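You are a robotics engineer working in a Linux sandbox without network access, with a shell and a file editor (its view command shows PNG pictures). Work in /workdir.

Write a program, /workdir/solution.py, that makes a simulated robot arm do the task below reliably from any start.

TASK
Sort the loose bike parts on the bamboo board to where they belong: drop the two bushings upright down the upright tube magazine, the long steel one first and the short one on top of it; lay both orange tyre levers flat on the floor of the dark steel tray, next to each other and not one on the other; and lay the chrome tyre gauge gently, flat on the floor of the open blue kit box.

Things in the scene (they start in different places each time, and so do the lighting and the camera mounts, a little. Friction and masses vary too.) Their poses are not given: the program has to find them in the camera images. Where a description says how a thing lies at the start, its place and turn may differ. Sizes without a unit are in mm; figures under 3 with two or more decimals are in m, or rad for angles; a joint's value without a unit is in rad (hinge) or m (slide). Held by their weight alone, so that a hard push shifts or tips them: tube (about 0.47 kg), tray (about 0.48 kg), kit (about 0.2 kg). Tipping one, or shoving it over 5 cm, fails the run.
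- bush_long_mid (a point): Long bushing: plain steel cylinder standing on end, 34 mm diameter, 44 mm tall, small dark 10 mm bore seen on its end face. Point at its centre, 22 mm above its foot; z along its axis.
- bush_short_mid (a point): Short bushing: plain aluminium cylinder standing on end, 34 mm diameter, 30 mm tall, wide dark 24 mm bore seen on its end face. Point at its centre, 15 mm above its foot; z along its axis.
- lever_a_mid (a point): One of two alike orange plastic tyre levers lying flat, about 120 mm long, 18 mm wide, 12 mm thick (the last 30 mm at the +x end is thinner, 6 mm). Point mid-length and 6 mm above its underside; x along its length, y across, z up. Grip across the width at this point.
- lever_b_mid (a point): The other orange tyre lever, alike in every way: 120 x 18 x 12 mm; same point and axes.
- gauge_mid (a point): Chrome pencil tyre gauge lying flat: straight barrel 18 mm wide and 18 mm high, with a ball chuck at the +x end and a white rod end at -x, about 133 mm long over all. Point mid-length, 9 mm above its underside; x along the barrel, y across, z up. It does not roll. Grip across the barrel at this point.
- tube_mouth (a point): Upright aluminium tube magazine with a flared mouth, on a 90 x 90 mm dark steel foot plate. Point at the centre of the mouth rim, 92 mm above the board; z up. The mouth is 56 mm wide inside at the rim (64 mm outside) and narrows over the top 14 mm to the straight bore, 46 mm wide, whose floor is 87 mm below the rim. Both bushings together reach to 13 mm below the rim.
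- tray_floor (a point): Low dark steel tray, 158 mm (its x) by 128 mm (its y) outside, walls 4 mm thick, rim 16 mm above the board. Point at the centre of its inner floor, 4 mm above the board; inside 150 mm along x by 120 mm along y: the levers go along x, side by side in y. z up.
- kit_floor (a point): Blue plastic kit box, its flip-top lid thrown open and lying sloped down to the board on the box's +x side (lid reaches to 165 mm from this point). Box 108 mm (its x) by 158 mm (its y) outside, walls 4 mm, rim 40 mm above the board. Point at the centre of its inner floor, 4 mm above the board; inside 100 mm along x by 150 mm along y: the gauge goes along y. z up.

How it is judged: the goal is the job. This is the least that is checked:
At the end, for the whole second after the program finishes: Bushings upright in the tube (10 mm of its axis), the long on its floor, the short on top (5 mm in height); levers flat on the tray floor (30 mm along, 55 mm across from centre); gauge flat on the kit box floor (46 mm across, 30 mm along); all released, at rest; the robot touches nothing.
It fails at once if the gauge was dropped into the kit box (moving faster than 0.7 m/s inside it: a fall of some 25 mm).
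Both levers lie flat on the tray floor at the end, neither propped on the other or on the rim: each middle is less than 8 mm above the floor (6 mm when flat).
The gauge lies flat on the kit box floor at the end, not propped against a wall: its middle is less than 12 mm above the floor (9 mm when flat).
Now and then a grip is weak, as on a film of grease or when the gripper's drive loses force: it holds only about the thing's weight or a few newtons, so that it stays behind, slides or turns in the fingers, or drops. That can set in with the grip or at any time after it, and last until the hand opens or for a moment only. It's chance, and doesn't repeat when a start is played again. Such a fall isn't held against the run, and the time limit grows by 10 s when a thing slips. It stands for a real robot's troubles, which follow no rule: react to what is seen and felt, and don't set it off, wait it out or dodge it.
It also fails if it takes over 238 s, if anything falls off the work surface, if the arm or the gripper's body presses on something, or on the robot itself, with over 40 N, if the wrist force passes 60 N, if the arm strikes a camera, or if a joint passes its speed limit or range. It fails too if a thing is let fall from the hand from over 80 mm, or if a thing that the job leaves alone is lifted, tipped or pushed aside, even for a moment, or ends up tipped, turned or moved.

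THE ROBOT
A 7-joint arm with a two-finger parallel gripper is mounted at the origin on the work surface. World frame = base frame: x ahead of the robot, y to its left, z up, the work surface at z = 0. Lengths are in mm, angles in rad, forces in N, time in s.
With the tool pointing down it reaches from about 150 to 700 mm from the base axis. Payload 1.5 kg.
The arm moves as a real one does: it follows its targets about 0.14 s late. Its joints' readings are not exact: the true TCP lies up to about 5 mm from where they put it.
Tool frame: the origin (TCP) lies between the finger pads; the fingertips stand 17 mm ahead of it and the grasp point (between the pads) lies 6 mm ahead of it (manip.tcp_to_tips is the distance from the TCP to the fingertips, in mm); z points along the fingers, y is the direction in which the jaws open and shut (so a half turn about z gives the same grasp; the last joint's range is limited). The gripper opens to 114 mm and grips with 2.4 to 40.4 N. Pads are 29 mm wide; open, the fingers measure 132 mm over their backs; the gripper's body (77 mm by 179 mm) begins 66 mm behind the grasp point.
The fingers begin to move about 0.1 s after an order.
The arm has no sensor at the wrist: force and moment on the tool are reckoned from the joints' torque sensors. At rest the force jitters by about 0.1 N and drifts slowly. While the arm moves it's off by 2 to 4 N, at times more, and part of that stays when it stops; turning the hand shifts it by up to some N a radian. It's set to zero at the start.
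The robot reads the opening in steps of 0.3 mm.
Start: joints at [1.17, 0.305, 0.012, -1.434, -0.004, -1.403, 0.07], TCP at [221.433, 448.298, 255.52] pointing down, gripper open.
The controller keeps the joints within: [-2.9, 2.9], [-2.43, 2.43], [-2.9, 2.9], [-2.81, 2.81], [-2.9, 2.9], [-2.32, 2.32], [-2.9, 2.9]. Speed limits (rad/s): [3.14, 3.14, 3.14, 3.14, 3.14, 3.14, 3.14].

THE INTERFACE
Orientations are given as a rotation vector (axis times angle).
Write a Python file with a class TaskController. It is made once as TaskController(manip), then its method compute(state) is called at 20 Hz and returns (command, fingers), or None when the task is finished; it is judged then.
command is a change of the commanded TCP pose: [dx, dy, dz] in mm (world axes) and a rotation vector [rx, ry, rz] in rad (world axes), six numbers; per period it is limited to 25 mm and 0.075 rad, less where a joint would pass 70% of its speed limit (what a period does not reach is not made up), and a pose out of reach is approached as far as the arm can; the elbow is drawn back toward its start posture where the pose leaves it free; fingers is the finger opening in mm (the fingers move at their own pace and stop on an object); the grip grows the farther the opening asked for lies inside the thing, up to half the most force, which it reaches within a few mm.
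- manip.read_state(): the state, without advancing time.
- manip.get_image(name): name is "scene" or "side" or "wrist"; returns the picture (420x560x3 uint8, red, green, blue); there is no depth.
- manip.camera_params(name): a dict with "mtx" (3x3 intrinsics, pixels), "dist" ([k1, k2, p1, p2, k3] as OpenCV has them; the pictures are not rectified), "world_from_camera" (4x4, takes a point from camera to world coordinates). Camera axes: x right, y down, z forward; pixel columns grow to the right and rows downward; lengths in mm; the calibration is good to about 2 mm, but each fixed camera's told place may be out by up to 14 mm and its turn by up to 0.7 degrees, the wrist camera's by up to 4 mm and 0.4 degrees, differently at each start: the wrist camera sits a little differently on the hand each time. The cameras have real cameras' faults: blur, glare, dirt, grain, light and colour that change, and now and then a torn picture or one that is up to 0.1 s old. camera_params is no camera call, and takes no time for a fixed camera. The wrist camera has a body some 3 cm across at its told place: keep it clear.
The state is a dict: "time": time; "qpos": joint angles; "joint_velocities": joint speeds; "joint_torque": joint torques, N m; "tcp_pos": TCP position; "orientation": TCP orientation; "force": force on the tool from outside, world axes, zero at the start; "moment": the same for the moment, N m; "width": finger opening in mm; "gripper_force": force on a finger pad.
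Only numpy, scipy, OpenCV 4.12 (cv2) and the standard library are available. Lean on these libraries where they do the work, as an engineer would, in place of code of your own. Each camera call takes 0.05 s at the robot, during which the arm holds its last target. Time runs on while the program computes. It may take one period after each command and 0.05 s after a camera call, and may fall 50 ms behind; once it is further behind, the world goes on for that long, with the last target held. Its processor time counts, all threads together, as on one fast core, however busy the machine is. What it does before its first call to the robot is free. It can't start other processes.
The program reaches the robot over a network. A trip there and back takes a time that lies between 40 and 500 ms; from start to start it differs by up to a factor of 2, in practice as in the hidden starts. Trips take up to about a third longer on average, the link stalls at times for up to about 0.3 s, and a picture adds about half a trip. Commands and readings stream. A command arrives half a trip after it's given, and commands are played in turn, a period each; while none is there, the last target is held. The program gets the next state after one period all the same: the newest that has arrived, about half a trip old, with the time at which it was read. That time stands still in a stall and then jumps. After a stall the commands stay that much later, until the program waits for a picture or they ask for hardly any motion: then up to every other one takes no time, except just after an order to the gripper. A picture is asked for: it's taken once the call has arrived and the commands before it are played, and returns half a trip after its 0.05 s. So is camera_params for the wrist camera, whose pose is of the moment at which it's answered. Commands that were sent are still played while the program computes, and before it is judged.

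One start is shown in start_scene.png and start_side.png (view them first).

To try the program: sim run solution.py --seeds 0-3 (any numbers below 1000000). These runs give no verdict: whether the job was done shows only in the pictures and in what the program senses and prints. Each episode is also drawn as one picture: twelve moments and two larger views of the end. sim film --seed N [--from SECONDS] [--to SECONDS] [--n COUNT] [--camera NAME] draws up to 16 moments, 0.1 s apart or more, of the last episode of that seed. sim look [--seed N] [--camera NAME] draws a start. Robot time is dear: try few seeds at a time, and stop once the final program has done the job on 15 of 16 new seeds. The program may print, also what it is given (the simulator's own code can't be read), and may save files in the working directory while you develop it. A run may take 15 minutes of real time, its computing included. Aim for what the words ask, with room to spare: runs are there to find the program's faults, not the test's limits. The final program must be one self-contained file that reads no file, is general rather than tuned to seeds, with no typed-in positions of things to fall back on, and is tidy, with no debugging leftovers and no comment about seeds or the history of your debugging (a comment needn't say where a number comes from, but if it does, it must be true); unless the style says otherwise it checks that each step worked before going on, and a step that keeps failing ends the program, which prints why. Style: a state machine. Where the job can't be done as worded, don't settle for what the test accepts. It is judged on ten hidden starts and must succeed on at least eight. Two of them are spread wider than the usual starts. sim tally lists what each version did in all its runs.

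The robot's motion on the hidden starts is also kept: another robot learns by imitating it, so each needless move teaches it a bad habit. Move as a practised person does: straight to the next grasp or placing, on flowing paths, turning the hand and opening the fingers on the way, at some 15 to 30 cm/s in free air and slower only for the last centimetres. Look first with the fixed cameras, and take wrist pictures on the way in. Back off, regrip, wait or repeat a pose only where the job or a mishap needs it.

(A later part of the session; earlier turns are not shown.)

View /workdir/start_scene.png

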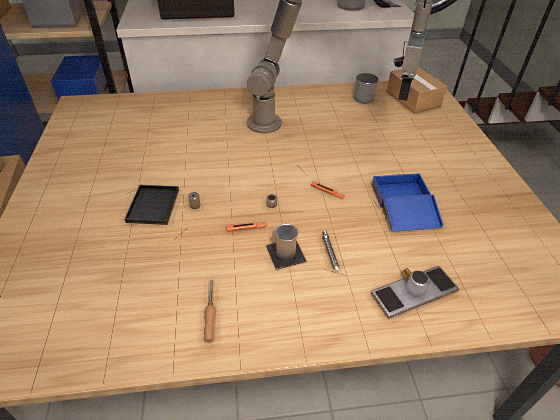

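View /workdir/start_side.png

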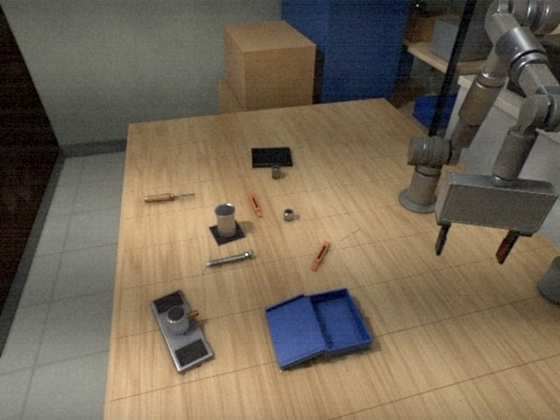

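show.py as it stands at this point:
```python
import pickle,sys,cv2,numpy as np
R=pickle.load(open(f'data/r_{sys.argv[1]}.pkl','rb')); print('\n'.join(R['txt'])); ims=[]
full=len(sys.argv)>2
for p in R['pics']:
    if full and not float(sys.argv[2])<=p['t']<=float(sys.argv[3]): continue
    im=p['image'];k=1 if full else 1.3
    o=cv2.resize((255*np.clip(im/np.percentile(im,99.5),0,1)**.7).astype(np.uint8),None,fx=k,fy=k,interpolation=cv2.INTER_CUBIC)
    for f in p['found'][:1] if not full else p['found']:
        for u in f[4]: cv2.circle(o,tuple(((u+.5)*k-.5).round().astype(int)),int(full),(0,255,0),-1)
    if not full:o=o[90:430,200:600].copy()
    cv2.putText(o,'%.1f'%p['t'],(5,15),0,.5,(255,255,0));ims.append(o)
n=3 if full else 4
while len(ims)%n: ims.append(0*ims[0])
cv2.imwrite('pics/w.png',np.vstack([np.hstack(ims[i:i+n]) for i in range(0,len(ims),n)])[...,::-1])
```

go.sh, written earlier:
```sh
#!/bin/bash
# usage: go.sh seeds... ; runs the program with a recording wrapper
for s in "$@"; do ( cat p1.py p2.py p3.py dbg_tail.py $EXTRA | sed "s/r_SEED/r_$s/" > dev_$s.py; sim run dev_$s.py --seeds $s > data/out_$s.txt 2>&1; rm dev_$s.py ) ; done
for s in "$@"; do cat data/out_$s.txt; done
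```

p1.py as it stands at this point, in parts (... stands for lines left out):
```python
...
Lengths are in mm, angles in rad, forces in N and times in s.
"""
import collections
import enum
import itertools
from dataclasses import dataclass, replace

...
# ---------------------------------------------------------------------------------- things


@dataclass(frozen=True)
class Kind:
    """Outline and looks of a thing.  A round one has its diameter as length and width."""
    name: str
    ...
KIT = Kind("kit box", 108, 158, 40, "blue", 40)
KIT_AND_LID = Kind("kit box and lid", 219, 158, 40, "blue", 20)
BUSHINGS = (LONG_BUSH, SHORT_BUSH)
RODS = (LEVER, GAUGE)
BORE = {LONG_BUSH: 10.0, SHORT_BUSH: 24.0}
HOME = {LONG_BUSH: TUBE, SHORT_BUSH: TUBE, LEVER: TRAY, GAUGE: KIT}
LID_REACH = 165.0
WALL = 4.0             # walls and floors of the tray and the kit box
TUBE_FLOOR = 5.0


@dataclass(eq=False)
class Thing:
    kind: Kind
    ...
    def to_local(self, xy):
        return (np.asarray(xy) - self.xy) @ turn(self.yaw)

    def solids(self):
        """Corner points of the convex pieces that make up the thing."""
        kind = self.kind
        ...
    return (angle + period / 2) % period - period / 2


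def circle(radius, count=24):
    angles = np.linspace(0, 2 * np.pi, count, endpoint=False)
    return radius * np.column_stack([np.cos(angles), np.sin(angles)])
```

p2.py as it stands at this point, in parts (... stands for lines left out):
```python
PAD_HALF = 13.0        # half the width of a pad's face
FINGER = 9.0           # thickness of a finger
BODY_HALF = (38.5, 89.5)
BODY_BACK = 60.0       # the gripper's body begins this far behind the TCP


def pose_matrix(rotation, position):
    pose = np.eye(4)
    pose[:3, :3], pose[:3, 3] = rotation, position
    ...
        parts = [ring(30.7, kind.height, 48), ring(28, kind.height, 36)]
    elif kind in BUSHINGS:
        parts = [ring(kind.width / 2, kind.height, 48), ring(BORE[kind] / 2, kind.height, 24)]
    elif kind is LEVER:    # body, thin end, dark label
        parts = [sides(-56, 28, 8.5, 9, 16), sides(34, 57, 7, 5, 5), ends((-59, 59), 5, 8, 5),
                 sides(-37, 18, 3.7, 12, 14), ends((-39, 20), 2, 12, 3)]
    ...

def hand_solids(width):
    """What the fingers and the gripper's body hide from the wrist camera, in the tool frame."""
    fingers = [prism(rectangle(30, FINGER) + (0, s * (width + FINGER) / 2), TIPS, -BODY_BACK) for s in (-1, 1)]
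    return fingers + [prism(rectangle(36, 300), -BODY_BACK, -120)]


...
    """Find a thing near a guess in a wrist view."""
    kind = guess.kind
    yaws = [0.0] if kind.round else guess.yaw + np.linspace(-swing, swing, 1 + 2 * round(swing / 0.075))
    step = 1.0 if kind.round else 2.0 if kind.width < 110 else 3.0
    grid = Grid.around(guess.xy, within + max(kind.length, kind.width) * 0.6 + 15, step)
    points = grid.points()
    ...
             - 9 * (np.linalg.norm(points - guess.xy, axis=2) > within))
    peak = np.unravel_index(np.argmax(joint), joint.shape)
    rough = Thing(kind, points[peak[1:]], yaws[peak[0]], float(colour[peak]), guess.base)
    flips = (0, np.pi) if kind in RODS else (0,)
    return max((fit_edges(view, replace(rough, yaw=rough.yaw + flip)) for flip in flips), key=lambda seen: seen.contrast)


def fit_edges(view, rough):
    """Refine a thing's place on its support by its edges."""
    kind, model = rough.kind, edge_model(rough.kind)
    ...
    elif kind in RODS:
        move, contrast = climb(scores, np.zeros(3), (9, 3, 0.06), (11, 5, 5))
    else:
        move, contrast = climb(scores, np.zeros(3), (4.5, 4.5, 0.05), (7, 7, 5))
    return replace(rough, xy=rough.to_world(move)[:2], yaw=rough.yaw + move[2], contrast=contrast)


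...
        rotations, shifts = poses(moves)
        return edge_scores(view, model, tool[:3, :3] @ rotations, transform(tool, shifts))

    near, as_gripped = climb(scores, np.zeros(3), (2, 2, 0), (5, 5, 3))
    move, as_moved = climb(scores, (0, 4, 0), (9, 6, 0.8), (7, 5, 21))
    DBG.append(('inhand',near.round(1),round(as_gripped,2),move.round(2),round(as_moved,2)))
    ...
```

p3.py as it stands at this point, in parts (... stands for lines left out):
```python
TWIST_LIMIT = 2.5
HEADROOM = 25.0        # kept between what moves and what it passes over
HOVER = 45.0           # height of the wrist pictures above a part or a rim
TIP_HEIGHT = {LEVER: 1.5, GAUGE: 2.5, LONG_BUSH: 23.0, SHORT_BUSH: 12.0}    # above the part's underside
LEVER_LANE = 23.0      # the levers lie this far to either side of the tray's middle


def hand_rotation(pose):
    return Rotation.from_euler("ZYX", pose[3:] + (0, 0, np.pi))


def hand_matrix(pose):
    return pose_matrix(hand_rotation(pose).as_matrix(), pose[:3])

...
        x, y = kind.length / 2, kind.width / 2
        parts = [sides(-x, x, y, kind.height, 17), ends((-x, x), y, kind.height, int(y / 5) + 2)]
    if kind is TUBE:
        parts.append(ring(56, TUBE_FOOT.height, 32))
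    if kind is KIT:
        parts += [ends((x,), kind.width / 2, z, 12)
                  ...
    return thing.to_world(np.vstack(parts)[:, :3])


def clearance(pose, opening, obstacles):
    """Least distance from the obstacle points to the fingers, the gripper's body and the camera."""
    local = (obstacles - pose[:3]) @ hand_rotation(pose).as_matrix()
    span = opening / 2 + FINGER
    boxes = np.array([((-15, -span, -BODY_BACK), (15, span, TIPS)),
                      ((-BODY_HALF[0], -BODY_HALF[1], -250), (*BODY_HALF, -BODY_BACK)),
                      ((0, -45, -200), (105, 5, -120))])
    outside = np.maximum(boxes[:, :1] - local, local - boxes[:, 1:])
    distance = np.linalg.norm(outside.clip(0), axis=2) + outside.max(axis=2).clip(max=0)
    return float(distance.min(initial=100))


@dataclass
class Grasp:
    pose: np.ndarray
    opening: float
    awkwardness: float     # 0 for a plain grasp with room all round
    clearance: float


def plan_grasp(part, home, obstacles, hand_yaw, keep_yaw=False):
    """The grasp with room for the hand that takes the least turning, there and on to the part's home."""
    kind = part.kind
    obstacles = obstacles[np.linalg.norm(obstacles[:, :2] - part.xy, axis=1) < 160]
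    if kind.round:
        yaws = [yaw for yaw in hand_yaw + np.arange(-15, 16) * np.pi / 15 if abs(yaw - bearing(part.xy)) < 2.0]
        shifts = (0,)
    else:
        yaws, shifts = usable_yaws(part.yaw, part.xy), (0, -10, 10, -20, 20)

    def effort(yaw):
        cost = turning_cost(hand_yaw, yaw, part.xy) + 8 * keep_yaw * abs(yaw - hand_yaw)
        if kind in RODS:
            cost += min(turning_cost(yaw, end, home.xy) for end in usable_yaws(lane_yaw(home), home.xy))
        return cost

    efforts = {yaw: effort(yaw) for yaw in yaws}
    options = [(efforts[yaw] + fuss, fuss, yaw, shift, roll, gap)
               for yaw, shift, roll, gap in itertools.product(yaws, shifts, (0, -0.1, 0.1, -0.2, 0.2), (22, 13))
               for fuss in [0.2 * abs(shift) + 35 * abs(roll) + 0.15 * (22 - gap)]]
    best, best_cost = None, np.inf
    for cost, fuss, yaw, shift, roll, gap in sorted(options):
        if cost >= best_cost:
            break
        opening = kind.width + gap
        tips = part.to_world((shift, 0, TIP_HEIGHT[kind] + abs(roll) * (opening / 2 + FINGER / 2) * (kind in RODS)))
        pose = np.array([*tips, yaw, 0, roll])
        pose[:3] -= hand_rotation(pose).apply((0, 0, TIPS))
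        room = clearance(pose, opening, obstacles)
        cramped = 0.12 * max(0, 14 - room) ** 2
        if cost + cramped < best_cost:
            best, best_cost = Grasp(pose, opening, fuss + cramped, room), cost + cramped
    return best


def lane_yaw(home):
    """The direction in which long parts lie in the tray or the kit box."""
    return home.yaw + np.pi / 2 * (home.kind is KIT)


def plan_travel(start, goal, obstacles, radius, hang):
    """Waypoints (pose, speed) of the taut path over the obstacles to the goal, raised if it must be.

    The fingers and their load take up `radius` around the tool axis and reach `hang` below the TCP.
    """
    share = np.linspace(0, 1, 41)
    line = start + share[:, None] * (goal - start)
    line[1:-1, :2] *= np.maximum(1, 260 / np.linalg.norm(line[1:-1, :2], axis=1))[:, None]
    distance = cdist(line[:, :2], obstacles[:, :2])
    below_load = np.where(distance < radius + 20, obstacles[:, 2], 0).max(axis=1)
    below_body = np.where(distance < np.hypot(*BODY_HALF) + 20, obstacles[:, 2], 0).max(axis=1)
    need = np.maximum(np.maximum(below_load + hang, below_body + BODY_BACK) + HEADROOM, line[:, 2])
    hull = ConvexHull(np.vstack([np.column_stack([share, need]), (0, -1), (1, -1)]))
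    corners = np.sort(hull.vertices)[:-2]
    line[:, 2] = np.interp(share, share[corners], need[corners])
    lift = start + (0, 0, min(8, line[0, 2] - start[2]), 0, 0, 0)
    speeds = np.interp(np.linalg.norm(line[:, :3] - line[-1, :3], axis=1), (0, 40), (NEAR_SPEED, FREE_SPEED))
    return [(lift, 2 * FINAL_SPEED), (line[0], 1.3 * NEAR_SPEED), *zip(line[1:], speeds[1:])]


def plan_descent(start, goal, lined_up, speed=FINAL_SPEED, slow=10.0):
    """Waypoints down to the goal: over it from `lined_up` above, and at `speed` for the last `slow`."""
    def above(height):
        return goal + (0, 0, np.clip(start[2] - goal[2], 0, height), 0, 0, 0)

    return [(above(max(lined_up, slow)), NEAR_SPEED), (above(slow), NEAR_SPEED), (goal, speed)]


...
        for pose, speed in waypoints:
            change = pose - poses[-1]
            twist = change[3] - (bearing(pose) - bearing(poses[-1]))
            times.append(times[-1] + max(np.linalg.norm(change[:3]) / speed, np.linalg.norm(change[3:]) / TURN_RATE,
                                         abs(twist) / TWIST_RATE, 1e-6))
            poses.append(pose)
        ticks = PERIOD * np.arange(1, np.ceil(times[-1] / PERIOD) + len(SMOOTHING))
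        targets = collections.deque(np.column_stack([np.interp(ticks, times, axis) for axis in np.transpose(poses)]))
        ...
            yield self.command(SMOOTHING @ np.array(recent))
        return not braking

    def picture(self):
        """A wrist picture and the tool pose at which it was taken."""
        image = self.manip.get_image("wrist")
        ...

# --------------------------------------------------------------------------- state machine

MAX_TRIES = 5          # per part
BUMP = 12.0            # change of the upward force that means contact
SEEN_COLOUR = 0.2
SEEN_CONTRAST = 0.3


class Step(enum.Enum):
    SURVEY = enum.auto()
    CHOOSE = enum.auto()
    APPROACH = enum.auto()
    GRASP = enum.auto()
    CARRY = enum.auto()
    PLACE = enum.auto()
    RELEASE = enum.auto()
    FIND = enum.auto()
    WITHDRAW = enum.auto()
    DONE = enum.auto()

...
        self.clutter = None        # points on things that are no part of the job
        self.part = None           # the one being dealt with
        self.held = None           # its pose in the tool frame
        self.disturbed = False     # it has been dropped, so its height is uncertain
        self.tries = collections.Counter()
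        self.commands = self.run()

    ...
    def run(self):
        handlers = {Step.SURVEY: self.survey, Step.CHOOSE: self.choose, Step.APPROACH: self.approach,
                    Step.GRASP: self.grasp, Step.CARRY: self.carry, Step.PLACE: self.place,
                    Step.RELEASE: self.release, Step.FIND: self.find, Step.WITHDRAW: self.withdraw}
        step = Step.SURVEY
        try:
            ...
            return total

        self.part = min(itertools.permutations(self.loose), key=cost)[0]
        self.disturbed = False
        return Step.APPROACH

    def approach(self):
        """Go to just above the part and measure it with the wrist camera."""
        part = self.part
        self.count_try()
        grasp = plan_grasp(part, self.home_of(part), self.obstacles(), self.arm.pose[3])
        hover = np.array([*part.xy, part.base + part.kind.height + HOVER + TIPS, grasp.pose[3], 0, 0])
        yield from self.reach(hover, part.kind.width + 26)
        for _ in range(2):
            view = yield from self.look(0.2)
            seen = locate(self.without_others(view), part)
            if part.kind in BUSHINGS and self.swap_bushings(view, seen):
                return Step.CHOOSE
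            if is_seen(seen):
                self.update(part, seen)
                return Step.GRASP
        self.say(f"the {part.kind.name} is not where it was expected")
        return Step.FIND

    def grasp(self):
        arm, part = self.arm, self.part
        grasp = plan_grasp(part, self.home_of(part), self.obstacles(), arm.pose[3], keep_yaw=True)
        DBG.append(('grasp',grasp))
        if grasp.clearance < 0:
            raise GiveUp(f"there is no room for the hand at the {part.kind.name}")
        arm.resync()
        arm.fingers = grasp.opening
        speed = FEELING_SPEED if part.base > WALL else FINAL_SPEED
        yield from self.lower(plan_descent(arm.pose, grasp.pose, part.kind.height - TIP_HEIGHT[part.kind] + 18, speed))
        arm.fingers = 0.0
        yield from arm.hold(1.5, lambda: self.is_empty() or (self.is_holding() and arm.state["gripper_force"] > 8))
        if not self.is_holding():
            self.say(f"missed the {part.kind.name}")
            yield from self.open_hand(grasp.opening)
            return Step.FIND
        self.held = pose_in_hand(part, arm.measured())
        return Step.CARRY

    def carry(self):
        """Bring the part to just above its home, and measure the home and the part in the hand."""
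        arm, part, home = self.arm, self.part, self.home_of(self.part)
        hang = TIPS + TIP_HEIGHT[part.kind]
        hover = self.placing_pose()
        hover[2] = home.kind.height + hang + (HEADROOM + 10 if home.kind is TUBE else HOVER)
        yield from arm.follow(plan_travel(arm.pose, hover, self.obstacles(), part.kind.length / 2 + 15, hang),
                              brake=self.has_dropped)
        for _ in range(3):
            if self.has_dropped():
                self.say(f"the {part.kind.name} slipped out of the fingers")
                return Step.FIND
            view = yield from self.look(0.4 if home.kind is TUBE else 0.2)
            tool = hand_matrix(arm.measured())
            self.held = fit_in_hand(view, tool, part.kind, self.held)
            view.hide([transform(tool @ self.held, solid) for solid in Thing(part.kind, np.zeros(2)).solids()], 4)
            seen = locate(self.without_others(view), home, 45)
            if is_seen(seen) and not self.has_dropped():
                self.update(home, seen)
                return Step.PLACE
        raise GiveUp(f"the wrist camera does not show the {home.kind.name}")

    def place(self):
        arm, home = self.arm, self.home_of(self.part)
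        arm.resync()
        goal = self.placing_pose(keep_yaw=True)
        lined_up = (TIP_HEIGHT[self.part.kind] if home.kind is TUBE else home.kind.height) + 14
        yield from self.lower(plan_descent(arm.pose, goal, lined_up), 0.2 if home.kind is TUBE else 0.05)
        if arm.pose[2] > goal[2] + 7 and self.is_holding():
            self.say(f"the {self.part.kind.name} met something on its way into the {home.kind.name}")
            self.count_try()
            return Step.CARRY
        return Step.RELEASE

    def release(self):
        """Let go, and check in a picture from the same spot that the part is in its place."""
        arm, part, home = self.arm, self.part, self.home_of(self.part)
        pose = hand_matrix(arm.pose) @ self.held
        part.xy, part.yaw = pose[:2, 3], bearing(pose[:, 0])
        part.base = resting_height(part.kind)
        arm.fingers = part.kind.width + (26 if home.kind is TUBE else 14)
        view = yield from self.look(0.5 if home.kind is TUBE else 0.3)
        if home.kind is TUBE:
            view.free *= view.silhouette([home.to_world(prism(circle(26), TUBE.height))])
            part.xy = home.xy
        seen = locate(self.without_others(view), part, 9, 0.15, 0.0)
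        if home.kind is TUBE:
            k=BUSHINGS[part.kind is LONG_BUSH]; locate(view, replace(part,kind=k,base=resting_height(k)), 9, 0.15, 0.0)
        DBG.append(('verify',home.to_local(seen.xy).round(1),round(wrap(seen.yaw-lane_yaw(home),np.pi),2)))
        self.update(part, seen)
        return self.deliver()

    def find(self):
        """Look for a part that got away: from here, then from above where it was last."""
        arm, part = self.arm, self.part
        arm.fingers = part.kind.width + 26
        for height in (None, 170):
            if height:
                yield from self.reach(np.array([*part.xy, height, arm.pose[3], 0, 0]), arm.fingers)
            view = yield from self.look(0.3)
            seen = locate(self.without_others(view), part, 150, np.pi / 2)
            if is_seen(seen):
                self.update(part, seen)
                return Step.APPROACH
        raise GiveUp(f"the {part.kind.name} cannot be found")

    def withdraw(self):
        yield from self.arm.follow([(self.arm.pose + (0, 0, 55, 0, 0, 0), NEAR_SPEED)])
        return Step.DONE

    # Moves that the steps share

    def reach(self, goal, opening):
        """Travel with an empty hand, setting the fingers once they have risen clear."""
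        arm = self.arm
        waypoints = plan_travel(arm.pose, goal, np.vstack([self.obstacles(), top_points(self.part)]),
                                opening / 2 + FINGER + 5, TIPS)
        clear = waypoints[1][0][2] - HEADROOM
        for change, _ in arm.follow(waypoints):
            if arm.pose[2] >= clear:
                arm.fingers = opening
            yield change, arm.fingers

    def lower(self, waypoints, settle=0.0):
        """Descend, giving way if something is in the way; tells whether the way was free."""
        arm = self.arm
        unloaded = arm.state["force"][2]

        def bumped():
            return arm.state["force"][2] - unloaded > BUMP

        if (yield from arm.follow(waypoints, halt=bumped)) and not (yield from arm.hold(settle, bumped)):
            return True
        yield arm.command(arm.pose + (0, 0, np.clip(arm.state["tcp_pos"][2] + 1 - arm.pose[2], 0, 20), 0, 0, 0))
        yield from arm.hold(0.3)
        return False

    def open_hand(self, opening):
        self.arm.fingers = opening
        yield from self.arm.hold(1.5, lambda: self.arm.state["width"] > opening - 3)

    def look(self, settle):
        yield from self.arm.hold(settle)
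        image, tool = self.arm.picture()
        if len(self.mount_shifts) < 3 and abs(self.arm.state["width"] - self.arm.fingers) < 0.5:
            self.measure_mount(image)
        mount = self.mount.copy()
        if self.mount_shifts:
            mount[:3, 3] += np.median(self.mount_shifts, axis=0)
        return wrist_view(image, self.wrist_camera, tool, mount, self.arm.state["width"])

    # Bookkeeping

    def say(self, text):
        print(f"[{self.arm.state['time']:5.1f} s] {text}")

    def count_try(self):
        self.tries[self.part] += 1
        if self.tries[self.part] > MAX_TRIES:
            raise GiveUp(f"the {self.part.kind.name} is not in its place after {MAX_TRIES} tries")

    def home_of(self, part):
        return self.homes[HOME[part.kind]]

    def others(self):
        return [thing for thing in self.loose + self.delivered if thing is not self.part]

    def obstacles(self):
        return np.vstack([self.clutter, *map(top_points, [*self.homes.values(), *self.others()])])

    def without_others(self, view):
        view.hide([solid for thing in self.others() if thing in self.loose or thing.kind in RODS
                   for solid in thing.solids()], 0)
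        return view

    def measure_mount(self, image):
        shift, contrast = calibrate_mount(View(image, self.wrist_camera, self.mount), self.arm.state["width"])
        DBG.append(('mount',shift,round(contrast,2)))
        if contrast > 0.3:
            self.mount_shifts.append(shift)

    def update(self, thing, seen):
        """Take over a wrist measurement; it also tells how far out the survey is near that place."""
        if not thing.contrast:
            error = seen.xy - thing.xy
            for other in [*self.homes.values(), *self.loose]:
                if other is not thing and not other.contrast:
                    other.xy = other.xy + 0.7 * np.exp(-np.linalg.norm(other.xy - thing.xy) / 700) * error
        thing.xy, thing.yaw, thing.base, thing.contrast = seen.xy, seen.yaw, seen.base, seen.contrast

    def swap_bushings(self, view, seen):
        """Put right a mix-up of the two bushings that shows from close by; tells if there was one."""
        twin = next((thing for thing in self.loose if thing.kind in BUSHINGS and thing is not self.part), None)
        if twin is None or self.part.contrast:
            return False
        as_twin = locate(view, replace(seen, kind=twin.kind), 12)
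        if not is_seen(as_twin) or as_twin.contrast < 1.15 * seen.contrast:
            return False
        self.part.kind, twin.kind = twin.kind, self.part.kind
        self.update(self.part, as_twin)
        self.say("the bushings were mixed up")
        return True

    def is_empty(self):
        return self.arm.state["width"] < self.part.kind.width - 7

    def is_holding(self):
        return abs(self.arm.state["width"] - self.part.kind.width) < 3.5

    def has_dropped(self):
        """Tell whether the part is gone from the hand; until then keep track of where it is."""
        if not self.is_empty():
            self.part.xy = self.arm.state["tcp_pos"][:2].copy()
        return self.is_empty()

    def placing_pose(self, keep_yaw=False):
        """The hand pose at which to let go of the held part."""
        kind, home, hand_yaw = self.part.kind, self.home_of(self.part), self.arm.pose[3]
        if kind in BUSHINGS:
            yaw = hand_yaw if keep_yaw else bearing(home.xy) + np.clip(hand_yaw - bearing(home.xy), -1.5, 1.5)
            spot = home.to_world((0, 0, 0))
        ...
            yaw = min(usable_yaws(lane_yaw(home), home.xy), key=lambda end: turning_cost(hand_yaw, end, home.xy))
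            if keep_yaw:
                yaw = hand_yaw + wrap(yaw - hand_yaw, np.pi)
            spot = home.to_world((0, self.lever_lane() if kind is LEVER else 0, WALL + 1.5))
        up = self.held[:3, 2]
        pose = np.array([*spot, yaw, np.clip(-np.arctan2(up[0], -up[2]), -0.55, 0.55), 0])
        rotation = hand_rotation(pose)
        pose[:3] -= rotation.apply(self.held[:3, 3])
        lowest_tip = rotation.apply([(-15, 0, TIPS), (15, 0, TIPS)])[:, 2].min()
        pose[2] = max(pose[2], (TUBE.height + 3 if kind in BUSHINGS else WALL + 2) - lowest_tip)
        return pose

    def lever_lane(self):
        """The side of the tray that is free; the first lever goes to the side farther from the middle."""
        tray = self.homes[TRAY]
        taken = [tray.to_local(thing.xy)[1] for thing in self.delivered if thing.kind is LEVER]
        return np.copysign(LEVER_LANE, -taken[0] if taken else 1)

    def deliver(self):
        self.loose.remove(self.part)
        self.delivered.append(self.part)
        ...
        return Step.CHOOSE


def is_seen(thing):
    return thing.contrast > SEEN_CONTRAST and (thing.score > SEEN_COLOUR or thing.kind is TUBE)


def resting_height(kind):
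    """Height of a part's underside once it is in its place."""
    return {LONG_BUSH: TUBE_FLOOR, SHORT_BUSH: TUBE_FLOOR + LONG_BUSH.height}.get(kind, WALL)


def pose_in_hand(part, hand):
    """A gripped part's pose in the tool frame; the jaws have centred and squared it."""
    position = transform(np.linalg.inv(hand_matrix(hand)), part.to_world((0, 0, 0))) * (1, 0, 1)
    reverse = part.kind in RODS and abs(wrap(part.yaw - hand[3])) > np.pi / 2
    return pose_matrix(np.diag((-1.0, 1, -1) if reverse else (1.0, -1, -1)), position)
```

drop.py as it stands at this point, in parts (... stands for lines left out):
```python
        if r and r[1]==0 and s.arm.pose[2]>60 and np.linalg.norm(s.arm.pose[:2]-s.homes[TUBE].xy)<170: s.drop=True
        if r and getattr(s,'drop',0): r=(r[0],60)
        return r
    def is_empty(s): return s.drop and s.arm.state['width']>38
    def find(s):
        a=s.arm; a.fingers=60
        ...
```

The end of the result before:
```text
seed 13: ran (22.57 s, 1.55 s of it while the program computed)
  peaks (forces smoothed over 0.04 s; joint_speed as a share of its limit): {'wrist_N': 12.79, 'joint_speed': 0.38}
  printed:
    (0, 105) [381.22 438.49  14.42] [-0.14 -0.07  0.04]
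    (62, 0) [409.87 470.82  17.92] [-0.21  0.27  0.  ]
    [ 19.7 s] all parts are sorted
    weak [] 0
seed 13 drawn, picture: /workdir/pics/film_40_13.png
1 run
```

```bash
cd /workdir; python3 - <<'E'
def rep(s,a,b):
    assert a in s,a
    return s.replace(a,b)
def between(s,a,b,new):
    i=s.index(a); j=s.index(b,i); return s[:i]+new+s[j:]
s=open('p1.py').read()
s=rep(s,'''RODS = (LEVER, GAUGE)
''','''TOPPLED = {kind: Kind("toppled " + kind.name, kind.height, kind.width, kind.width, "grey", 22) for kind in BUSHINGS}
STOOD_UP = {toppled: kind for kind, toppled in TOPPLED.items()}
RODS = (LEVER, GAUGE)
''')
s=rep(s,"HOME = {LONG_BUSH: TUBE, SHORT_BUSH: TUBE, LEVER: TRAY, GAUGE: KIT}","HOME = {LEVER: TRAY, GAUGE: KIT, **dict.fromkeys([*TOPPLED, *STOOD_UP], TUBE)}")
s=rep(s,'''    def solids(self):''','''    def pose(self):
        return pose_matrix(Rotation.from_euler("z", self.yaw).as_matrix(), (*self.xy, self.base))

    def corners_in(self, other):
        """The corners of its outline in another thing's frame."""
        kind = self.kind
        outline = circle(kind.width / 2) if kind.round else rectangle(kind.length, kind.width)
        return other.to_local(self.to_world(prism(outline, 0))[:, :2])

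    def solids(self):''')
t=open('p2.py').read()
i=t.index('def pose_matrix'); j=t.index('def edge(')
s=rep(s,'def circle(',t[i:j]+'def circle('); t=t[:i]+t[j:]
open('p1.py','w').write(s)

t=rep(t,'''BODY_BACK = 60.0       # the gripper's body begins this far behind the TCP
''','''CARRIAGE_BACK = 60.0   # the fingers' carriages begin this far behind the TCP,
BODY_BACK = 74.0       # and the gripper's housing this far
''').replace("TIPS, -BODY_BACK)","TIPS, -CARRIAGE_BACK)").replace("-BODY_BACK, -120","-CARRIAGE_BACK, -120")
t=rep(t,'''    elif kind is LEVER: ''','''    elif kind in STOOD_UP:    # flanks, upper halves of the end faces
        half, radius = kind.length / 2, kind.width / 2
        arcs = [[(x, y, radius + z, 1, 0, 0) for y, z in circle(radius, 28)[2:13]] for x in (-half, half)]
        parts = [sides(2 - half, half - 2, radius, radius, 12), *arcs]
    elif kind is LEVER: ''')
t=rep(t,"step = 1.0 if kind.round else","step = 1.0 if kind.round and within < 60 else")
t=between(t,"    flips = (0, np.pi) if","def fit_edges",'''    turns = (0, np.pi) if kind in RODS else np.arange(0, np.pi, np.pi / 8) if kind in STOOD_UP else (0,)
    fits = [fit_edges(view, replace(rough, yaw=rough.yaw + angle)) for angle in turns]
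    return max(fits, key=lambda seen: seen.contrast + (0.3 * streakiness(view, seen) if kind in STOOD_UP else 0))


def streakiness(view, thing):
    """How far (-1 to 1) the sheen on a toppled bushing runs along what is taken for its axis."""
    along, across = np.meshgrid(np.linspace(-10, 10, 15), np.linspace(-10, 10, 15))
    radius = thing.kind.width / 2
    surface = np.dstack([along, across, radius + np.sqrt(radius ** 2 - across ** 2)])
    sheen = view.sample(view.log, thing.to_world(surface)).mean(axis=2)
    change_across, change_along = (np.abs(change).mean() for change in np.gradient(sheen))
    return (change_across - change_along) / (change_across + change_along + 1e-6)


''')
t=rep(t,'''    else:
        move, contrast = climb(scores, np.zeros(3), (4.5, 4.5, 0.05), (7, 7, 5))''','''    else:
        move, contrast = climb(scores, np.zeros(3), (4.5, 4.5, 0.2 if kind in STOOD_UP else 0.05), (7, 7, 5))''')
t=rep(t,"climb(scores, np.zeros(3), (2, 2, 0), (5, 5, 3))","climb(scores, np.zeros(3), (2, 4, 0), (5, 5, 3))")
open('p2.py','w').write(t)

s=open('p3.py').read()
s=between(s,"TIP_HEIGHT = ","\n\ndef hand_rotation",'''LEVER_LANE = 23.0      # the levers lie this far to either side of the tray's middle
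LEAN = np.pi / 4       # a toppled bushing is taken leaning one way and stood up leaning the other
LEANING_GRIP = 10.0    # its middle is then this far ahead of the TCP
WRIST_BACK = 290.0     # the arm's wrist lies this far behind the TCP
WRIST_REACH = 750.0
# Height of the fingertips above a gripped part's underside
TIP_HEIGHT = {LEVER: 0.7, GAUGE: 1.5, LONG_BUSH: 22.0, SHORT_BUSH: 11.0, **dict.fromkeys(STOOD_UP, 6.0)}
''')
s=rep(s,"        parts.append(ring(56, TUBE_FOOT.height, 32))","        parts += [ring(27, 60, 16), ring(27, 30, 16), ring(50, TUBE_FOOT.height - 3, 32)]")
s=between(s,"def clearance(","@dataclass\nclass Grasp",'''def clearance(pose, opening, obstacles):
    """Least distance from the obstacle points to the hand and its camera on their way down to a pose."""
    fingers, carriages = opening / 2 + FINGER, opening / 2 + 45
    boxes = np.array([((-15, -fingers, -CARRIAGE_BACK), (15, fingers, TIPS)),
                      ((-18, -carriages, -BODY_BACK), (18, carriages, -CARRIAGE_BACK)),
                      ((-BODY_HALF[0], -BODY_HALF[1], -250), (*BODY_HALF, -BODY_BACK)),
                      ((0, -45, -200), (105, 5, -120))])
    if pose[4]:
        obstacles = np.vstack([obstacles - (0, 0, above) for above in (0, 30, 60)])
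    local = (obstacles - pose[:3]) @ hand_rotation(pose).as_matrix()
    outside = np.maximum(boxes[:, :1] - local, local - boxes[:, 1:])
    distance = np.linalg.norm(outside.clip(0), axis=2) + outside.max(axis=2).clip(max=0)
    return float(distance.min(initial=100))


def leaning_cost(xy, yaw, pitch):
    """Leaning outward is limited by the reach; leaning inward straightens the wrist, which is clumsy."""
    lean = WRIST_BACK * np.sin(pitch) * turn(yaw)[:, 0]
    if pitch and np.linalg.norm(xy + lean) > WRIST_REACH:
        return np.inf
    return 0.015 * max(0, -lean @ xy / np.linalg.norm(xy))


''')
s=between(s,"def plan_grasp(","def lane_yaw",'''def plan_grasp(part, home, obstacles, hand_yaw, keep_yaw=False):
    """The grasp with room for the hand that takes the least turning, there and on to the part's home."""
    kind = part.kind
    obstacles = obstacles[np.linalg.norm(obstacles[:, :2] - part.xy, axis=1) < (260 if kind in STOOD_UP else 140)]
    if kind.round:
        yaws = [yaw for yaw in hand_yaw + np.arange(-20, 21) * np.pi / 15 if abs(yaw - bearing(part.xy)) < 2.0]
    else:
        yaws = usable_yaws(part.yaw, part.xy)
    shifts = (0, -10, 10, -20, 20) if kind in RODS else (0, -5, 5)
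    if kind in STOOD_UP:    # (pitch, roll, cost); an upright hand can only move it to a roomier spot
        tilts = ((LEAN, 0, 0), (-LEAN, 0, 0), (0, 0, 14))
    else:
        tilts = ((0, 0, 0), (0, 0.08, 3), (0, -0.08, 3))

    def effort(yaw):
        cost = turning_cost(hand_yaw, yaw, part.xy) + 8 * keep_yaw * abs(yaw - hand_yaw)
        if kind in RODS:
            cost += min(turning_cost(yaw, end, home.xy) for end in usable_yaws(lane_yaw(home), home.xy))
        return cost

    options = []
    for yaw, (pitch, roll, tilt_cost) in itertools.product(yaws, tilts):
        cost = effort(yaw) + leaning_cost(part.xy, yaw, pitch)
        for shift, gap in itertools.product((0,) if pitch else shifts, (22, 13, 8)):
            fuss = tilt_cost + 5 * abs(shift) / shifts[-1] + 0.025 * (22 - gap) ** 2
            options.append((cost + fuss, fuss, (yaw, pitch, roll), shift, kind.width + gap))
    best, best_cost = None, np.inf
    for cost, fuss, angles, shift, opening in sorted(options):
        if cost >= best_cost:
            break
        height, ahead = (kind.height / 2, LEANING_GRIP) if angles[1] else (TIP_HEIGHT[kind], TIPS)
        pose = np.array([*part.xy, part.base + height, *angles])
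        pose[:3] -= hand_rotation(pose).apply((shift, 0, ahead))
        room = clearance(pose, opening, obstacles)
        cramped = 0.16 * max(0, 12 - room) ** 2
        if cost + cramped < best_cost:
            best, best_cost = Grasp(pose, opening, fuss + cramped, room), cost + cramped
    return best


def plan_set_down(kind, hand, obstacles):
    """The nearest roomy pose in which to stand up a toppled bushing, or to lay it for a leaning grasp."""
    spots = Grid.around(hand[:2], 400, 25).points().reshape(-1, 2)
    radius = np.linalg.norm(spots, axis=1)
    spots = spots[(radius > 330) & (radius < 620) & (np.abs(bearing(spots.T)) < 1.0)]
    spots = spots[(cdist(spots, obstacles[:, :2]) - 0.5 * obstacles[:, 2]).min(axis=1) > 65]
    pitch = -LEAN * np.round(hand[4] / LEAN)
    height, ahead = (kind.length / 2, LEANING_GRIP) if pitch else (TIP_HEIGHT[kind], TIPS)
    for spot in sorted(spots, key=lambda spot: np.linalg.norm(spot - hand[:2])):
        for yaw in sorted(bearing(spot) + np.array([-0.5, 0.5]) * np.pi, key=lambda yaw: abs(yaw - hand[3])):
            pose = np.array([*spot, height + 1, yaw, pitch, 0])
            pose[:3] -= hand_rotation(pose).apply((0, 0, ahead))
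            if clearance(pose, kind.width + 26, obstacles) > 20:
                return pose
    return None


''')
s=rep(s,'''    share = np.linspace(0, 1, 41)
''','''    if max(abs(start[4]), abs(goal[4])) > 0.4:    # a leaning hand brings its body and camera low
        radius = 200
    share = np.linspace(0, 1, 41)
''')
s=rep(s,"below_body + BODY_BACK","below_body + CARRIAGE_BACK")
s=rep(s,'''            times.append(times[-1] + max(np.linalg.norm(change[:3]) / speed, np.linalg.norm(change[3:]) / TURN_RATE,
                                         abs(twist) / TWIST_RATE, 1e-6))
''','''            turning = max(np.linalg.norm(change[3:] * (1, 1.8, 1.8)) / TURN_RATE, abs(twist) / TWIST_RATE)
            times.append(times[-1] + max(np.linalg.norm(change[:3]) / speed, turning * (1 + abs(pose[4])), 1e-6))
''')
s=rep(s,"    RELEASE = enum.auto()\n","    RELEASE = enum.auto()\n    STAND_UP = enum.auto()\n")
s=rep(s,"Step.RELEASE: self.release, Step.FIND: self.find, Step.WITHDRAW","Step.RELEASE: self.release, Step.STAND_UP: self.stand_up, Step.FIND: self.find,\n                    Step.WITHDRAW")
s=rep(s,"        self.disturbed = False     # it has been dropped, so its height is uncertain\n","        self.misses = 0            # grasps in a row that have closed on nothing\n").replace("        self.disturbed = False\n","")
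s=between(s,"MAX_TRIES = ","\n\nclass Step",'''MAX_TRIES = 7          # per part
BUMP = 12.0            # rise of the upward force that means contact,
TOUCH = 5.0            # and the same when feeling the way
SEEN_COLOUR = 0.2
SEEN_CONTRAST = 0.3
SURE_CONTRAST = 0.43
''')
s=between(s,"    def approach(self)","    # Moves that the steps share",'''    def approach(self):
        """Go to just above the part and measure it with the wrist camera."""
        part = self.part
        self.count_try()
        grasp = plan_grasp(part, self.home_of(part), self.obstacles(), self.arm.pose[3])
        hover = np.array([*part.xy, part.base + part.kind.height + HOVER + TIPS, grasp.pose[3], 0, 0])
        yield from self.reach(hover, part.kind.width + 26)
        for _ in range(2):
            view = yield from self.look(0.2)
            if self.swap_bushings(view):
                return Step.CHOOSE
            seen = self.spot_part(view, 36, 0.3)
            if seen:
                self.update(part, seen)
                return Step.GRASP
        self.say(f"the {part.kind.name} is not where it was expected")
        return Step.FIND

    def grasp(self):
        arm, part = self.arm, self.part
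        grasp = plan_grasp(part, self.home_of(part), self.obstacles(), arm.pose[3], keep_yaw=True)
        DBG.append(('grasp',grasp))
        if grasp.clearance < -4:
            raise GiveUp(f"there is no room for the hand at the {part.kind.name}")
        arm.resync()
        arm.fingers = grasp.opening
        grasp.pose[2] -= 3 * min(self.misses, 2)
        depth = part.kind.height - TIP_HEIGHT[part.kind]
        unsure = grasp.clearance < 2 or part.base > TUBE_FOOT.height or self.misses > 0
        yield from self.lower(grasp.pose, depth + (45 if grasp.pose[4] else 18), feel=unsure * (depth + 10))
        arm.fingers = 0.0
        yield from arm.hold(1.6, lambda: self.is_empty() or (self.is_holding() and arm.state["gripper_force"] > 8))
        if not self.is_holding():
            self.say(f"missed the {part.kind.name}")
            self.misses += 1
            yield from self.open_hand(grasp.opening)
            return Step.FIND
        self.misses = 0
        self.held = pose_in_hand(part, arm.measured())
        return Step.STAND_UP if part.kind in STOOD_UP else Step.CARRY

    def carry(self):
        """Bring the part to just above its home, and measure the home and the part in the hand."""
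        arm, part, home = self.arm, self.part, self.home_of(self.part)
        hang = TIPS + TIP_HEIGHT[part.kind]
        hover = self.placing_pose()
        hover[2] = home.kind.height + hang + (HEADROOM + 10 if home.kind is TUBE else HOVER)
        yield from arm.follow(plan_travel(arm.pose, hover, self.obstacles(), part.kind.length / 2 + 15, hang),
                              brake=self.has_dropped)
        for _ in range(4):
            if self.has_dropped():
                return self.slipped()
            view = yield from self.look(0.4 if home.kind is TUBE else 0.25)
            tool = hand_matrix(arm.measured())
            self.held = fit_in_hand(view, tool, part.kind, self.held)
            view.hide([transform(tool @ self.held, solid) for solid in Thing(part.kind, np.zeros(2)).solids()], 4)
            seen = locate(view, home, 45)
            arm.resync()
            if is_seen(seen) and not self.has_dropped():
                self.update(home, seen)
                return Step.PLACE
        raise GiveUp(f"the wrist camera does not show the {home.kind.name}")

    def place(self):
        part, home = self.part, self.home_of(self.part)
        goal = self.placing_pose(keep_yaw=True)
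        if home.kind is TUBE:
            yield from self.lower(goal, TIP_HEIGHT[part.kind] + 14, settle=0.15, brake=self.has_dropped)
        else:
            yield from self.lower(goal, home.kind.height + 14, brake=self.has_dropped)
        if self.has_dropped():
            return self.slipped()
        if self.arm.pose[2] > goal[2] + 7:
            self.say(f"the {part.kind.name} met something on its way into the {home.kind.name}")
            self.count_try()
            return Step.CARRY
        return Step.RELEASE

    def release(self):
        """Let go, and check in a picture from the same spot that the part is in its place."""
        arm, part = self.arm, self.part
        pose = hand_matrix(arm.pose) @ self.held
        part.xy, part.yaw = pose[:2, 3], bearing(pose[:, 0])
        arm.fingers = part.kind.width + (26 if part.kind.round else 14)
        for settle in (0.45 if part.kind.round else 0.3, 0.2):
            view = yield from self.look(settle)
            if self.is_in_place(view):
                return self.deliver()
        self.say(f"the {part.kind.name} does not show in its place")
        return Step.FIND

    def stand_up(self):
        """Tip a toppled bushing upright in the hand and set it on a free spot of the board."""
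        arm, part = self.arm, self.part
        goal = plan_set_down(part.kind, arm.pose, self.obstacles())
        if goal is None:
            raise GiveUp(f"there is no room to stand up the {part.kind.name}")
        hang = TIPS + part.kind.length / 2
        yield from arm.follow(plan_travel(arm.pose, goal, self.obstacles(), 45, hang), brake=self.has_dropped)
        if not (yield from arm.hold(0.9, self.has_dropped)):
            arm.resync(2.0)
            yield from self.lower(goal, 30, settle=0.2, brake=self.has_dropped)
        if self.has_dropped():
            return self.slipped()
        yield from self.open_hand(part.kind.width + 26)
        part.xy, part.base = transform(hand_matrix(arm.pose), (0, 0, LEANING_GRIP))[:2], 0.0
        if goal[4]:
            part.kind = STOOD_UP[part.kind]
        return Step.APPROACH

    def find(self):
        """Look for a part that got away, from one lookout after another."""
        arm, part = self.arm, self.part
        for lookout in self.lookouts():
            if lookout is not None:
                yaw = bearing(lookout) + np.clip(arm.pose[3] - bearing(lookout), -2.0, 2.0)
                yield from self.reach(np.array([*lookout, yaw, 0, 0]), part.kind.width + 26)
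            view = yield from self.look(0.3)
            seen = self.spot_part(view, 170, np.pi / 2)
            if seen:
                self.update(part, seen)
            if (seen is None or part.kind in RODS) and self.is_in_place(view):
                return self.deliver()
            if seen:
                self.say(f"found the {part.kind.name}")
                return Step.CHOOSE
        raise GiveUp(f"the {part.kind.name} cannot be found")

    def withdraw(self):
        yield from self.arm.follow([(self.arm.pose + (0, 0, 55, 0, 0, 0), NEAR_SPEED)])
        return Step.DONE

''')
s=between(s,"    def lower(self","    def open_hand",'''    def lower(self, goal, lined_up, feel=0.0, settle=0.0, brake=lambda: False):
        """Descend to the goal, feeling the way over the last `feel`, and give way to what is touched."""
        arm = self.arm
        waypoints = plan_descent(arm.pose, goal + (0, 0, feel, 0, 0, 0), lined_up - feel)
        touched = arm.force_watch(BUMP)
        if (yield from arm.follow(waypoints, brake, touched)) and feel:
            yield from arm.hold(0.4, touched)
            if not touched():
                touched = arm.force_watch(TOUCH)
                yield from arm.follow([(goal, FEELING_SPEED)], brake, touched)
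        if (yield from arm.hold(0.3 if feel else settle, touched)):
            pressed = np.clip(arm.state["tcp_pos"][2] + 1 - arm.pose[2], 0, 45)
            for _ in range(3):
                yield arm.command(arm.pose + (0, 0, pressed / 3, 0, 0, 0))
            yield from arm.hold(0.2)

''')
s=rep(s,'''    def picture(self):''','''    def force_watch(self, limit):
        """A test of whether the upward force on the tool has risen by the limit since now."""
        unloaded = self.state["force"][2]
        return lambda: self.state["force"][2] - unloaded > limit

    def picture(self):''')
s=rep(s,"def plan_descent(start, goal, lined_up, speed=FINAL_SPEED, slow=10.0):","def plan_descent(start, goal, lined_up, slow=10.0):").replace("and at `speed` for the last `slow`","and slowly for the last `slow`").replace("(goal, speed)]","(goal, FINAL_SPEED)]")
s=between(s,"    def look(self","    # Bookkeeping",'''    def look(self, settle):
        """A wrist view in which the other parts are hidden."""
        yield from self.arm.hold(settle)
        image, tool = self.arm.picture()
        width = self.arm.state["width"]
        if len(self.mount_shifts) < 3 and abs(width - self.arm.fingers) < 0.5 and width > 40:
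            self.measure_mount(image)
        mount = self.mount.copy()
        if self.mount_shifts:
            mount[:3, 3] += np.median(self.mount_shifts, axis=0)
        view = wrist_view(image, self.wrist_camera, tool, mount, width)
        view.hide([solid for thing in self.others() if thing in self.loose or thing.kind in RODS
                   for solid in thing.solids()], 0)
        return view

    # Finding and checking

    def lookouts(self):
        """Where to look for a lost part: here (None), where it was last, and where the fixed cameras say."""
        arm, part, tube = self.arm, self.part, self.homes[TUBE]
        height = 165.0
        last = part.xy.copy()
        if arm.pose[2] > 60 and (last - arm.pose[:2]) @ turn(arm.pose[3])[:, 0] > -50:
            arm.fingers = part.kind.width + 26
            yield None
        yield (*last, height)
        if HOME[part.kind] is TUBE and 25 < np.linalg.norm(last - tube.xy) < 90:
            yield (*tube.xy, height)
        known = [solid for thing in [*self.homes.values(), *self.others()] for solid in thing.solids()]
        views = [board_view(self.manip.get_image(name), params, known) for name, params in self.fixed_cameras.items()]
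        for _ in range(3):
            sightings = search(views, TOPPLED.get(part.kind, part.kind), 9)
            yield (*merge(sightings).xy, height)
            for view, seen in zip(views, sightings):
                view.hide(seen.solids(), 12)
        for home in self.homes.values():
            yield (*home.xy, height)

    def spot_part(self, view, within, swing):
        """The part as the view shows it near where it was, or None.  It may have toppled or lie on something."""
        part = self.part
        kinds = [STOOD_UP.get(part.kind, part.kind)]
        if self.tries[part] > 1 or within > 100:
            view = with_containers_as_background(view, self.homes)
            kinds += [TOPPLED[kinds[0]]] if kinds[0].round else []
        sightings = []
        for kind in kinds:
            seen = locate(view, replace(part, kind=kind), within, swing if kind is part.kind else np.pi / 2)
            base = support_height(seen, self.homes)
            if base != seen.base or within > 100:
                seen = locate(view, replace(seen, base=base), 16, 0.15)
            if is_seen(seen):
                if kind.round and seen.contrast > SURE_CONTRAST:
                    return seen
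                sightings.append(seen)
        return max(sightings, key=lambda seen: seen.contrast + 0.05 * (seen.kind in STOOD_UP), default=None)

    def is_in_place(self, view):
        """Tell whether the view shows the part lying as it should in its home."""
        part, home = self.part, self.home_of(self.part)
        if home.kind is TUBE:
            return shows_in_tube(view, STOOD_UP.get(part.kind, part.kind), home)
        seen = locate(view, replace(part, base=WALL), 12, 0.15, colour_weight=0.3)
        corners = seen.corners_in(home)
        inside = (np.abs(corners) < np.array([home.kind.length, home.kind.width]) / 2).all()
        aligned = abs(wrap(seen.yaw - lane_yaw(home), np.pi)) < 0.35
        tool = pose_matrix(hand_rotation(np.array([0, 0, 0, seen.yaw, 0, 0])).as_matrix(), seen.to_world((0, 0, TIPS)))
        flat = abs(fit_in_hand(view, tool, part.kind, np.linalg.inv(tool) @ seen.pose())[2, 0]) < 0.08
        DBG.append(('verify',home.to_local(seen.xy).round(1),inside,aligned,flat))
        if not (seen.contrast > SEEN_CONTRAST and inside and aligned and flat):
            return False
        if part.kind is LEVER and not any(((low < corners[:, 1]) & (corners[:, 1] < high)).all()
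                                          for low, high in self.free_lanes()):
            return False
        self.update(part, seen)
        return True

''')
s=between(s,"    def without_others","    def measure_mount","")
s=rep(s,"        thing.xy, thing.yaw, thing.base, thing.contrast = seen.xy, seen.yaw, seen.base, seen.contrast","        vars(thing).update(vars(seen))")
s=between(s,"    def swap_bushings","    def is_empty",'''    def swap_bushings(self, view):
        """Put right a mix-up of the two bushings that shows from close by; tells if there was one."""
        part = self.part
        twin = next((thing for thing in self.loose if thing.kind is SHORT_BUSH), None)
        if part.kind is not LONG_BUSH or twin is None or part.contrast:
            return False
        as_long, as_short = (locate(view, replace(part, kind=kind), 36) for kind in BUSHINGS)
        if not is_seen(as_short) or as_short.contrast < max(SURE_CONTRAST, 1.15 * as_long.contrast):
            return False
        self.update(part, as_short)
        twin.kind = LONG_BUSH
        self.say("the bushings were mixed up")
        return True

''')
s=rep(s,"self.lever_lane() if kind is LEVER else 0","self.lever_lane() if kind is LEVER else 0")
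s=between(s,"    def lever_lane","    def deliver",'''    def free_lanes(self):
        """The spans across the tray in which the next lever may lie."""
        tray, wall = self.homes[TRAY], TRAY.width / 2
        first = next((thing for thing in self.delivered if thing.kind is LEVER), None)
        if first is None:
            return [(0, wall), (-wall, 0)]
        across = first.corners_in(tray)[:, 1]
        return [(-wall, across.min()) if across.mean() > 0 else (across.max(), wall)]

    def lever_lane(self):
        return np.copysign(LEVER_LANE, sum(self.free_lanes()[0]))

    def slipped(self):
        self.say(f"the {self.part.kind.name} slipped out of the fingers")
        self.part.base = 0.0
        return Step.FIND

''')
s=between(s,"def is_seen","def pose_in_hand",'''def is_seen(thing):
    if thing.kind in HOME:
        return thing.contrast > SEEN_CONTRAST and thing.score > SEEN_COLOUR
    return thing.contrast > (SURE_CONTRAST if thing.kind is TUBE else SEEN_CONTRAST)


def with_containers_as_background(view, homes):
    """A copy of a wrist view in which the tube and the tray are not mistaken for a grey part."""
    view = copy.deepcopy(view)
    foot, column = homes[TUBE].solids()
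    view.hide([column])
    for solids in (homes[TRAY].solids(), [foot]):
        area = view.silhouette(solids, 2) & (view.free > 0)
        steel = area & (view.maps["steel"] > 0.5)
        if steel.any():
            light = view.maps["light"] - np.median(view.maps["light"][steel])
            view.maps["grey"][area] *= ramp(np.abs(light[area]), 0.15, 0.5)
    return view


def support_height(part, homes):
    """How high a part's middle is held off the board by a container's floor, rim or lid."""
    if np.linalg.norm(part.xy - homes[TUBE].xy) < 58:
        return TUBE_FOOT.height
    for box in (homes[TRAY], homes[KIT]):
        half = np.array([box.kind.length, box.kind.width]) / 2
        middle, corners = box.to_local(part.xy), part.corners_in(box)
        inside = (np.abs(corners) < half + 2).all(axis=1)
        if inside.all():
            return WALL
        if (np.abs(middle) < half).all():
            return (box.kind.height + WALL) / 2 if part.kind in RODS else WALL
        if box.kind is KIT and half[0] < middle[0] < LID_REACH and abs(middle[1]) < half[1]:
            return float(np.interp(middle[0], (half[0], LID_REACH), (KIT.height, WALL)))
        if part.kind in RODS and (np.abs(corners) < half - WALL).all(axis=1).any():
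            return box.kind.height / 2
    return 0.0


def shows_in_tube(view, kind, tube):
    """Tell whether the end face of this bushing is the one that shows in the tube's mouth."""
    view.free *= view.silhouette([tube.to_world(prism(circle(26), TUBE.height))])
    stack = {LONG_BUSH: TUBE_FLOOR, SHORT_BUSH: TUBE_FLOOR + LONG_BUSH.height}
    top = max((locate(view, Thing(bushing, tube.xy, base=base), 9, colour_weight=0.0)
               for bushing, base in stack.items()), key=lambda seen: seen.contrast + 0.1 * (seen.kind is kind))
    return top.kind is kind and top.contrast > 0.36


''')
s=s.replace("TUBE.height + 3 if","TUBE.height + 2.5 if").replace("else WALL + 2)","else WALL + 1.5)")
open('p3.py','w').write(s)
s=open('p1.py').read().replace("import enum\n","import copy\nimport enum\n"); open('p1.py','w').write(s)
E
cat > drop.py <<'E'

_T=TaskController
class TaskController(_T):
    drop=False
    def __init__(s,m): super().__init__(m); s.done=set(); s.rng=np.random.default_rng(); s.at=s.rng.uniform(30,220)
    def compute(s,st):
        r=super().compute(st)
        if r and r[1]!=0: s.drop=False
        if r and r[1]==0 and s.part not in s.done and s.arm.pose[2]>60 and np.linalg.norm(s.arm.pose[:2]-s.home_of(s.part).xy)<s.at:
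            s.drop=True; s.done.add(s.part); print('forced drop at',s.at); s.at=s.rng.uniform(30,220)
        if r and s.drop: r=(r[0],s.part.kind.width+10)
        return r
    def is_empty(s): return super().is_empty() or s.drop and s.arm.state['width']>s.part.kind.width+4
E
for s in 1 3 10; do python3 show.py $s | grep -E "verify.*tube"; done; EXTRA=drop.py ./go.sh 9 13
```

```text
20.3 ('long bushing', ([-3.9,  3.9]), 0.04, 'col 0.35 con 0.46') ('short bushing', ([ 5.1, -2. ]), 0.04, 'col 0.39 con 0.33') ('verify', ([-3.9,  3.9]), 0.0) ** the long bushing is in the tube
38.0 ('short bushing', ([ 2.9, -1.6]), 1.55, 'col 0.36 con 0.63') ('long bushing', ([-2.8, 10.9]), 1.55, 'col 0.28 con 0.42') ('verify', ([ 2.9, -1.6]), 0.0) ** the short bushing is in the tube
20.6 ('long bushing', ([-0.5, -4.4]), 0.17, 'col 0.32 con 0.58') ('short bushing', ([ 9.2, -2.2]), 0.17, 'col 0.37 con 0.41') ('verify', ([-0.5, -4.4]), 0.0) ** the long bushing is in the tube
38.8 ('short bushing', ([-0.6,  1.8]), 0.17, 'col 0.28 con 0.63') ('long bushing', ([-11.6,   0.6]), 0.17, 'col 0.26 con 0.48') ('verify', ([-0.6,  1.8]), 0.0) ** the short bushing is in the tube
21.4 ('long bushing', ([4.5, 1. ]), 0.03, 'col 0.23 con 0.48') ('short bushing', ([ 1.9, -2.1]), 0.03, 'col 0.36 con 0.27') ('verify', ([4.5, 1. ]), 0.0) ** the long bushing is in the tube
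49.5 ('short bushing', ([-3.8,  0.6]), -1.49, 'col 0.35 con 0.60') ('long bushing', ([ -0.6, -10.2]), -1.49, 'col 0.27 con 0.44') ('verify', ([-3.8,  0.6]), 0.0) ** the short bushing is in the tube
seed 9: ran (109.9 s, 6.92 s of it while the program computed)
  peaks (forces smoothed over 0.04 s; joint_speed as a share of its limit): {'wrist_N': 8.51, 'joint_speed': 0.43}
  printed:
    forced drop at 39.77536829477843
    [  9.2 s] the tyre lever slipped out of the fingers
    [  9.9 s] found the tyre lever
    [ 16.8 s] the tyre lever is in the tray
    forced drop at 83.81699505458901
    [ 24.1 s] the long bushing slipped out of the fingers
    [ 26.5 s] found the toppled long bushing
    forced drop at 179.77472201035985
    [ 33.2 s] the tyre gauge slipped out of the fingers
    [ 33.8 s] found the tyre gauge
    [ 43.5 s] the tyre gauge is in the kit box
    forced drop at 156.41803738006354
    [ 50.6 s] the tyre lever slipped out of the fingers
    [ 52.2 s] found the tyre lever
    [ 56.6 s] missed the tyre lever
    [ 59.0 s] found the tyre lever
    [ 66.0 s] missed the tyre lever
    [ 68.5 s] found the tyre lever
    [ 75.8 s] missed the tyre lever
    [ 78.2 s] found the tyre lever
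    [ 85.5 s] missed the tyre lever
    [ 87.9 s] found the tyre lever
    [ 95.1 s] missed the tyre lever
    [ 97.5 s] found the tyre lever
    [104.7 s] missed the tyre lever
    [107.0 s] found the tyre lever
    [107.0 s] giving up in step APPROACH: the tyre lever is not in its place after 7 tries
    weak [(21.1, 1), (30.3, 1), (74.3, 4), (84.0, 4), (93.6, 4), (103.1, 4)] 41
seed 9 drawn, picture: /workdir/pics/film_41_9.png
1 run
seed 13: ran (135.88 s, 6.2 s of it while the program computed)
  peaks (forces smoothed over 0.04 s; joint_speed as a share of its limit): {'wrist_N': 6.13, 'joint_speed': 0.49}
  printed:
    forced drop at 217.68750374679672
    [ 10.0 s] the tyre gauge slipped out of the fingers
    [ 11.9 s] found the tyre gauge
    [ 20.3 s] the tyre gauge is in the kit box
    forced drop at 111.7672736964219
    [ 27.6 s] the tyre lever slipped out of the fingers
    [ 28.3 s] found the tyre lever
    [ 33.0 s] the tyre lever slipped out of the fingers
    [ 33.8 s] found the tyre lever
    [ 41.2 s] the tyre lever is in the tray
    forced drop at 109.27805225868622
    [ 48.7 s] the long bushing slipped out of the fingers
    [ 49.5 s] found the toppled long bushing
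    forced drop at 197.1483449849637
    [ 54.9 s] the tyre lever slipped out of the fingers
    [ 56.5 s] found the tyre lever
    [ 64.3 s] the tyre lever is in the tray
    forced drop at 129.0355426190941
    [ 73.2 s] the short bushing slipped out of the fingers
    [ 73.9 s] found the toppled short bushing
    [ 97.6 s] the short bushing does not show in its place
    [ 98.4 s] found the toppled short bushing
    [102.5 s] the toppled short bushing is not where it was expected
    [106.4 s] the toppled short bushing is in the tube
    [109.0 s] the toppled long bushing is not where it was expected
    [109.8 s] found the toppled long bushing
    [132.3 s] the long bushing is in the tube
    [133.0 s] all parts are sorted
    weak [(32.1, 4), (48.2, 1), (72.7, 9)] 12
seed 13 drawn, picture: /workdir/pics/film_42_13.png
1 run
```

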